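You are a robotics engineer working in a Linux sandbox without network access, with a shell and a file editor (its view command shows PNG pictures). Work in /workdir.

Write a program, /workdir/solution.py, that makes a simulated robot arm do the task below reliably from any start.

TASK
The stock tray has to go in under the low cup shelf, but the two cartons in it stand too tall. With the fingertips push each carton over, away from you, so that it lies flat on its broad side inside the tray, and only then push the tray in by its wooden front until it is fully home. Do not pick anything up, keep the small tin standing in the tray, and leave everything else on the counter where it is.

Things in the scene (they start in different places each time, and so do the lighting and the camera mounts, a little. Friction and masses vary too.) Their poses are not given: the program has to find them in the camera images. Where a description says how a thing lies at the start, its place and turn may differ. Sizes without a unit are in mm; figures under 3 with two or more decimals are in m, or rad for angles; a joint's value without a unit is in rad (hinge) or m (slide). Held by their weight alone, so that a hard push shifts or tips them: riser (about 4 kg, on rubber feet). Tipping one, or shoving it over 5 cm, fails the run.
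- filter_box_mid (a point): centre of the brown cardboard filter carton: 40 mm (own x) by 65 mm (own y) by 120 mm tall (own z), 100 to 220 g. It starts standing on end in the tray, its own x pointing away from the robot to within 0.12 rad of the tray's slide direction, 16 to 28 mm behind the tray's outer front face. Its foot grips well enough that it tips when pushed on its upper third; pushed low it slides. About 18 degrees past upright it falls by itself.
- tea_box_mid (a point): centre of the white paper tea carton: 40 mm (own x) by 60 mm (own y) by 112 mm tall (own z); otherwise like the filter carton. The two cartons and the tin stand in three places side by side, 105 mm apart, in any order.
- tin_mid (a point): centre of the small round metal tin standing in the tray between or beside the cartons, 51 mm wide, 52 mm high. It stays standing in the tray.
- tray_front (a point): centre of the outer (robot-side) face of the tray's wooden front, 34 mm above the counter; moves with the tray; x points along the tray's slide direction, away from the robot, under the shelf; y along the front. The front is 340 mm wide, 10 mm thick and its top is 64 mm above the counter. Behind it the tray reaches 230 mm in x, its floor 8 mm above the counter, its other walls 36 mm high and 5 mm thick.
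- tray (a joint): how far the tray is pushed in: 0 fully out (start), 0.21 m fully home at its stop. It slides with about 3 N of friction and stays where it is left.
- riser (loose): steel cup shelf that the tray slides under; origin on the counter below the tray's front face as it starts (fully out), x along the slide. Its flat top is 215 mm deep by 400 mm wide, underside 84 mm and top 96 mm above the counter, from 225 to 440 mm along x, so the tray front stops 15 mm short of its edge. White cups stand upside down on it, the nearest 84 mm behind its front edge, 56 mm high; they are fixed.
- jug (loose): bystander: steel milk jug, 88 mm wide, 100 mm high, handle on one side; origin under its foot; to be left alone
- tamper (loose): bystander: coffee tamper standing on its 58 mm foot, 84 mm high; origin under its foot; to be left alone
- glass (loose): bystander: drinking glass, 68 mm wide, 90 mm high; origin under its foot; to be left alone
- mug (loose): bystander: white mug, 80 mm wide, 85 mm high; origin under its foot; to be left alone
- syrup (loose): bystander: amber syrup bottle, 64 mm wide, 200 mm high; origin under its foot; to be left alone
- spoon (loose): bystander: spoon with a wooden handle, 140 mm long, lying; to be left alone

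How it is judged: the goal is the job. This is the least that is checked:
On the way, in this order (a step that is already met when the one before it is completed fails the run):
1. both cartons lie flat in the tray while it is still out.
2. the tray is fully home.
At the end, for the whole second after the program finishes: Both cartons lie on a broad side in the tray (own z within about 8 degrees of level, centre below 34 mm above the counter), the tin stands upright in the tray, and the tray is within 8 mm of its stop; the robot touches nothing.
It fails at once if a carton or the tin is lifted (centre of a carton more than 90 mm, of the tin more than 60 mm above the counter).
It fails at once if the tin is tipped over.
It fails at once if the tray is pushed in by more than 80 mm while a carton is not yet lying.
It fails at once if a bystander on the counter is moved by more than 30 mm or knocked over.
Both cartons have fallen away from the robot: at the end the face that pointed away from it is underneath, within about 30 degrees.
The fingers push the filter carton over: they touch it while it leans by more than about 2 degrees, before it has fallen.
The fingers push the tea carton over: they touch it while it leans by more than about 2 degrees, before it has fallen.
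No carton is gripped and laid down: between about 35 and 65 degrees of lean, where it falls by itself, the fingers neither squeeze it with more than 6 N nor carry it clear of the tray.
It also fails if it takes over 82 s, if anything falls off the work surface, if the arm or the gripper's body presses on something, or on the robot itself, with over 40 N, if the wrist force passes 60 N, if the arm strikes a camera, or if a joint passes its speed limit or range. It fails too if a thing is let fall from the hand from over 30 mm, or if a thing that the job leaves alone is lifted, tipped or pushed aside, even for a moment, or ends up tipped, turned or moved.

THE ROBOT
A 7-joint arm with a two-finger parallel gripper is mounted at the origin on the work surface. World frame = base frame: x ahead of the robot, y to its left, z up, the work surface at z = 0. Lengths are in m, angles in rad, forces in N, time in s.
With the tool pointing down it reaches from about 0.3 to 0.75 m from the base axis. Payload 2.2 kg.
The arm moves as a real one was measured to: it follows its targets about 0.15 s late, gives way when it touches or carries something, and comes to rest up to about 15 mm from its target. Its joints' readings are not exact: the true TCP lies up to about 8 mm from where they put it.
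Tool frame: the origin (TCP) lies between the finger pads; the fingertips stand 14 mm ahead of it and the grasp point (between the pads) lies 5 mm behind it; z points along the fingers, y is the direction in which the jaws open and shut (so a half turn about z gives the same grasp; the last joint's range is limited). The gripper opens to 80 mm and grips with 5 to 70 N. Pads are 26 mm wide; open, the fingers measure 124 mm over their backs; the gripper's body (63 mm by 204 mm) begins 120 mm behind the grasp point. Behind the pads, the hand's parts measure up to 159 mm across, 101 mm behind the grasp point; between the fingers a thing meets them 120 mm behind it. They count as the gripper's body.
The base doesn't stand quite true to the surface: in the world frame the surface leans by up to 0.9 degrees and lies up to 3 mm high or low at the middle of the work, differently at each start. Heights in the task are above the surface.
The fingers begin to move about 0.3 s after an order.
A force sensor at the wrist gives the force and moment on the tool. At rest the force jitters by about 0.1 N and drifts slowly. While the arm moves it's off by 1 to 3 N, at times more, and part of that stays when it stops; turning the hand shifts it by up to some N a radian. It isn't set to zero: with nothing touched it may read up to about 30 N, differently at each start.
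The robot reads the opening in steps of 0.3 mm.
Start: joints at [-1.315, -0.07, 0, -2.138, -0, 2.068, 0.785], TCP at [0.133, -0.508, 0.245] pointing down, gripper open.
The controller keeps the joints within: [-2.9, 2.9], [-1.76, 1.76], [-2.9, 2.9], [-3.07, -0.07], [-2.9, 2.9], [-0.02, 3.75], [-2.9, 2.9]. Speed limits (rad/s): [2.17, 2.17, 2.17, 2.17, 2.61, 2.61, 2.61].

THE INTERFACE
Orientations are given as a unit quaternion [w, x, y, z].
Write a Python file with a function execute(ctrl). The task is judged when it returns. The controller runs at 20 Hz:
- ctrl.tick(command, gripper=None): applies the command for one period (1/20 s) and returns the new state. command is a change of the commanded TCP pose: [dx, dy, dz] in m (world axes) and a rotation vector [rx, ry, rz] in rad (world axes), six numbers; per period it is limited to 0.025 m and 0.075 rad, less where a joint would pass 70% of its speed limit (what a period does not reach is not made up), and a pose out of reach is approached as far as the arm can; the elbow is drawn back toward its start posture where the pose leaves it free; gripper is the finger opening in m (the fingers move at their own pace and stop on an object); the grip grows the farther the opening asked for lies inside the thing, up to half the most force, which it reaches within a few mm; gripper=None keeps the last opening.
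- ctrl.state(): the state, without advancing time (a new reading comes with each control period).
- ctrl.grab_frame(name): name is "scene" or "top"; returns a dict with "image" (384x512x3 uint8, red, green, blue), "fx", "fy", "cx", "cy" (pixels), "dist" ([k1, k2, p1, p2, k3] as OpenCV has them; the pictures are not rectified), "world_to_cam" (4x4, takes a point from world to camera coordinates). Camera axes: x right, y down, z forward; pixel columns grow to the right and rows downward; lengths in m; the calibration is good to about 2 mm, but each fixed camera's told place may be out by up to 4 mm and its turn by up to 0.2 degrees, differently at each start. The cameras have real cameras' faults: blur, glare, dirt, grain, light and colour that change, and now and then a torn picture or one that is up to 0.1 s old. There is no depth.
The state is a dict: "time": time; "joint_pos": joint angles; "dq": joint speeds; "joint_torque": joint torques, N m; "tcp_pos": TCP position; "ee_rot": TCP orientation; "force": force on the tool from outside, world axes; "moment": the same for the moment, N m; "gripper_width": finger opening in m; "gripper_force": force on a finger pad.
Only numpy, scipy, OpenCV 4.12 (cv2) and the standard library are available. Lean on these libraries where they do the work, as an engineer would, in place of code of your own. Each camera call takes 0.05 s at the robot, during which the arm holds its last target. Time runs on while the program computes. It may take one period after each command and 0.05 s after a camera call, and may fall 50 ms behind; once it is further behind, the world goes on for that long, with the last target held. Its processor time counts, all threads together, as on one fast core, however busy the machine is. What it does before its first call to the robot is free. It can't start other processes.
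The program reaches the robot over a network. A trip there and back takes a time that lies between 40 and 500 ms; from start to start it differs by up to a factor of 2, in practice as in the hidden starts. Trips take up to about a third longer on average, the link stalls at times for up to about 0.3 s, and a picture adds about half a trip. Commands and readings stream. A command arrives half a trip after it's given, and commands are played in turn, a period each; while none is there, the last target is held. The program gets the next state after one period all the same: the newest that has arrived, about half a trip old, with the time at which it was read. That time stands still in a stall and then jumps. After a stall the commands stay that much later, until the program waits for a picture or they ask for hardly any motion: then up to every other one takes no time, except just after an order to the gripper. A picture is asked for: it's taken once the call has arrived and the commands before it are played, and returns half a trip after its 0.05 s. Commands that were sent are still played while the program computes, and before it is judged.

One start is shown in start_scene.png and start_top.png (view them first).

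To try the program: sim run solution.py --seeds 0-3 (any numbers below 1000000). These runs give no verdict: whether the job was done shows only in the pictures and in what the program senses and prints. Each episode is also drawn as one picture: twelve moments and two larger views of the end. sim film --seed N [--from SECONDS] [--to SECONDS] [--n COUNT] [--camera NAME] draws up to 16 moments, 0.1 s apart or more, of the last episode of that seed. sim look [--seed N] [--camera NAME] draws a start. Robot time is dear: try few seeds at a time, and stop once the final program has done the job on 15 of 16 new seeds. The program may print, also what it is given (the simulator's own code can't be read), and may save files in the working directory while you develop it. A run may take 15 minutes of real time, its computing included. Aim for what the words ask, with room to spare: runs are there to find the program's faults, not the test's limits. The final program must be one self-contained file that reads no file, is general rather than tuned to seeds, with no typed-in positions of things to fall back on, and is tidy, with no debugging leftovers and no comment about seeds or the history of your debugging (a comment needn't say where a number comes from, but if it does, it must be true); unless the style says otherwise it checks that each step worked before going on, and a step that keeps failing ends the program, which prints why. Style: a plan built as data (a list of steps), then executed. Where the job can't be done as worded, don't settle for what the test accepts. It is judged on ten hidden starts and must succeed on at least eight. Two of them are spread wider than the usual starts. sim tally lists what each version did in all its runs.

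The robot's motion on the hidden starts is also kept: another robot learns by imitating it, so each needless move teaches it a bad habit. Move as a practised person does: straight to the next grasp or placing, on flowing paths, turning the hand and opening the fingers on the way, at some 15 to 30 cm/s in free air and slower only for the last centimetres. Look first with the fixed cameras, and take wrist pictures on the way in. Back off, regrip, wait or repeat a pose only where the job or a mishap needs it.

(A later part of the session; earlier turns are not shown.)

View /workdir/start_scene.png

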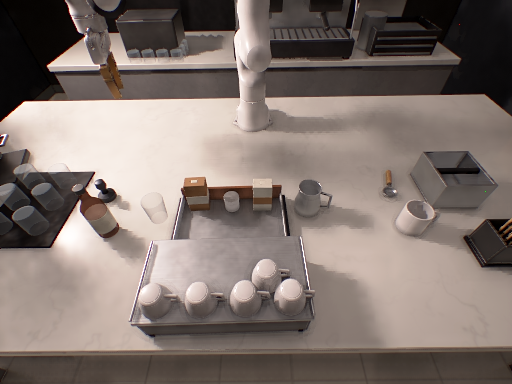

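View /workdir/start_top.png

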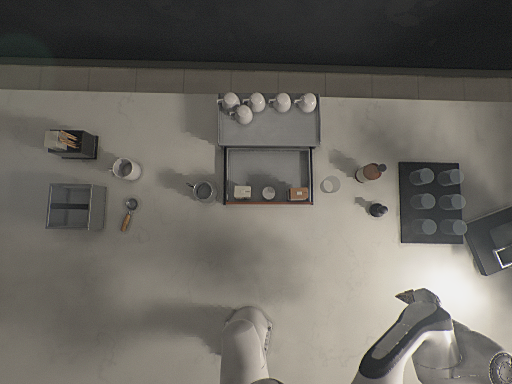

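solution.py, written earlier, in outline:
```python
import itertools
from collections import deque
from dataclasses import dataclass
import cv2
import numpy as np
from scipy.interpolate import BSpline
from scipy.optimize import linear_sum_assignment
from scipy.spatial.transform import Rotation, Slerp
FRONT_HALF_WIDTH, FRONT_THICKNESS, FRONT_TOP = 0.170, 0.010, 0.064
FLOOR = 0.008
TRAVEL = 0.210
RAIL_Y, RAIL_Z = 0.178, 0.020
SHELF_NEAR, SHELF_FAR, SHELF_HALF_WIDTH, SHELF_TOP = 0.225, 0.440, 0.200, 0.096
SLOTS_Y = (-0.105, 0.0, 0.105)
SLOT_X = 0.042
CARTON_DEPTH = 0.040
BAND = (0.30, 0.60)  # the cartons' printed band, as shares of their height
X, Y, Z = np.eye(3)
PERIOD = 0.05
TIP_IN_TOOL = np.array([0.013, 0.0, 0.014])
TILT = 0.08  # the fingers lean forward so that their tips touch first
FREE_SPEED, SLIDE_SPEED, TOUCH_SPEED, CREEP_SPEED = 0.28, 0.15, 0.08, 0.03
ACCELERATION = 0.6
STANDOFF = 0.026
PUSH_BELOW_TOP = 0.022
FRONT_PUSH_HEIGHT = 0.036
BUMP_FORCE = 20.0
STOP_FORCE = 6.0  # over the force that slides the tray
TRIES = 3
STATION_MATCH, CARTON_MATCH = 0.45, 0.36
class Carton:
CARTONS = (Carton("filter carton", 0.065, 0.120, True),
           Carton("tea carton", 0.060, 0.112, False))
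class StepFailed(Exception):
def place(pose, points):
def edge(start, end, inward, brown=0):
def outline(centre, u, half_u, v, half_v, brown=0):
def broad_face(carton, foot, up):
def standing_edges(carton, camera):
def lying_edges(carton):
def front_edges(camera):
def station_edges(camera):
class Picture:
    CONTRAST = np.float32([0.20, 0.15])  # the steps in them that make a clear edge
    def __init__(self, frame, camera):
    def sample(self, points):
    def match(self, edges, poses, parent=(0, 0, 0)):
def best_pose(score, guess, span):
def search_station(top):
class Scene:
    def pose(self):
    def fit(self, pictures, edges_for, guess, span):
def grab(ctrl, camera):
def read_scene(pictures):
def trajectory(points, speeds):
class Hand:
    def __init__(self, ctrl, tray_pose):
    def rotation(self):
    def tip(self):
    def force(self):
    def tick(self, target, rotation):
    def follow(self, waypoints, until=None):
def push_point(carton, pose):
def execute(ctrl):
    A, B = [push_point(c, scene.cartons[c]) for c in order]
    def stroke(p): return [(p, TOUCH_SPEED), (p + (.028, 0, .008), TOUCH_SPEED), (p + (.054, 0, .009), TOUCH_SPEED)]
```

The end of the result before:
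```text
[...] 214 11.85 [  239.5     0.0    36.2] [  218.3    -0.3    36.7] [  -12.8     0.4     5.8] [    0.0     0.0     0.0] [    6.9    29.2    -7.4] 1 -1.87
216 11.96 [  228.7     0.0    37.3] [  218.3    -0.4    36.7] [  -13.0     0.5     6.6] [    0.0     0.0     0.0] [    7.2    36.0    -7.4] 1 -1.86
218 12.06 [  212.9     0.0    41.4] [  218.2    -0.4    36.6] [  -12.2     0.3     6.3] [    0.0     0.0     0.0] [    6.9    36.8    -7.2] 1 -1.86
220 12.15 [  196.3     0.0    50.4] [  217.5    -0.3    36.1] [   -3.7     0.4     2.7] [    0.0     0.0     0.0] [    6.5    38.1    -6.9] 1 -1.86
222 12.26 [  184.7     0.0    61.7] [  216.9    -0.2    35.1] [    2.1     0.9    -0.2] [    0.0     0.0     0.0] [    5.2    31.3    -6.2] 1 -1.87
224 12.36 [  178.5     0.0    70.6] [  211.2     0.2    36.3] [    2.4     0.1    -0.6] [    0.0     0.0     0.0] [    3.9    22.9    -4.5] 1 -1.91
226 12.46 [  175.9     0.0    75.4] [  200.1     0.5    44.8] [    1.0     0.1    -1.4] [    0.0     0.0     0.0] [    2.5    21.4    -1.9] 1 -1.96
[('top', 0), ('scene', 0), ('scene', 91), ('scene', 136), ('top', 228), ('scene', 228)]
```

```bash
cd /workdir; sim film --seed 4 --from 3.1 --to 4.6 --n 12 --camera scene; cat > t2.py <<'E'
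from solution import *
import pickle,time
np.set_printoptions(precision=3,suppress=True,linewidth=200)
def both(sc,p,c):
    t=time.process_time()
    l=sc.fit([p],lambda _:lying_edges(c),sc.cartons[c]+(.003,0,0),(.015,.015,.18))
    s=sc.fit([p],lambda cam:standing_edges(c,cam),sc.cartons[c]+(.003,0,0),(.015,.015,.18))
    return np.array([l[1],s[1]]),l[0]-sc.cartons[c],round(time.process_time()-t,3)
for s in range(18):
    fr=pickle.load(open(f'data/s{s}.pkl','rb'))[1]
    sc=read_scene([Picture(fr[0],'top'),Picture(fr[1],'scene')]);p=Picture(fr[3],'scene')
    print(s,*[both(sc,p,c)[0] for c in CARTONS])
F=pickle.load(open('data/r4.pkl','rb'))['f']
sc=read_scene([Picture(f,n) for n,_,f in F[:2]])
for n,_,f in F[2:4]: print([both(sc,Picture(f,n),c) for c in CARTONS])
cv2.imwrite('z.png',cv2.resize(cv2.hconcat([F[2][2]['image'][120:280,160:340],F[3][2]['image'][120:280,160:340],F[4][2]['image'][70:230,180:360]])[...,::-1],None,fx=3.5,fy=3.5,interpolation=cv2.INTER_CUBIC))
E
python3 t2.py
```

View /workdir/z.png

```text
picture: /workdir/pics/part_0_4.png
0 [0.353 0.723] [0.282 0.662]
1 [0.329 0.725] [0.225 0.485]
2 [0.341 0.695] [0.293 0.607]
3 [0.372 0.798] [0.364 0.649]
4 [0.331 0.689] [0.284 0.65 ]
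5 [0.443 0.756] [0.361 0.614]
6 [0.347 0.73 ] [0.286 0.574]
7 [0.384 0.821] [0.288 0.627]
8 [0.397 0.778] [0.263 0.592]
9 [0.39  0.737] [0.261 0.665]
10 [0.389 0.791] [0.252 0.597]
11 [0.386 0.787] [0.211 0.626]
12 [0.396 0.74 ] [0.158 0.401]
13 [0.427 0.685] [0.268 0.615]
14 [0.455 0.688] [0.321 0.634]
15 [0.424 0.764] [0.272 0.567]
16 [0.204 0.424] [0.134 0.317]
17 [0.364 0.803] [0.217 0.645]
[(array([0.837, 0.363]), array([ 0.003, -0.005,  0.042]), 0.031), (array([0.302, 0.627]), array([-0.   ,  0.006,  0.102]), 0.03)]
[(array([0.84 , 0.355]), array([ 0.003, -0.005,  0.042]), 0.03), (array([0.79, 0.46]), array([ 0.002, -0.003,  0.018]), 0.03)]
```

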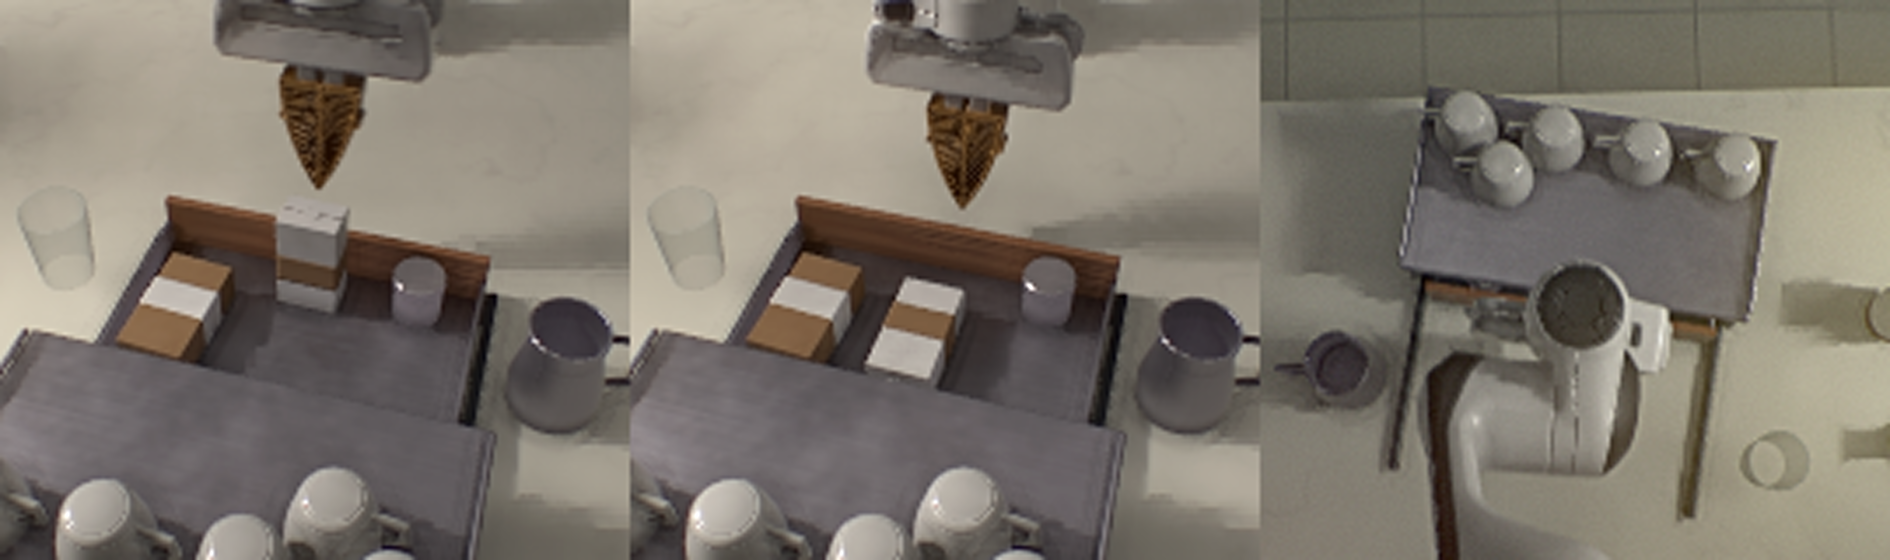

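View /workdir/pics/part_0_4.png

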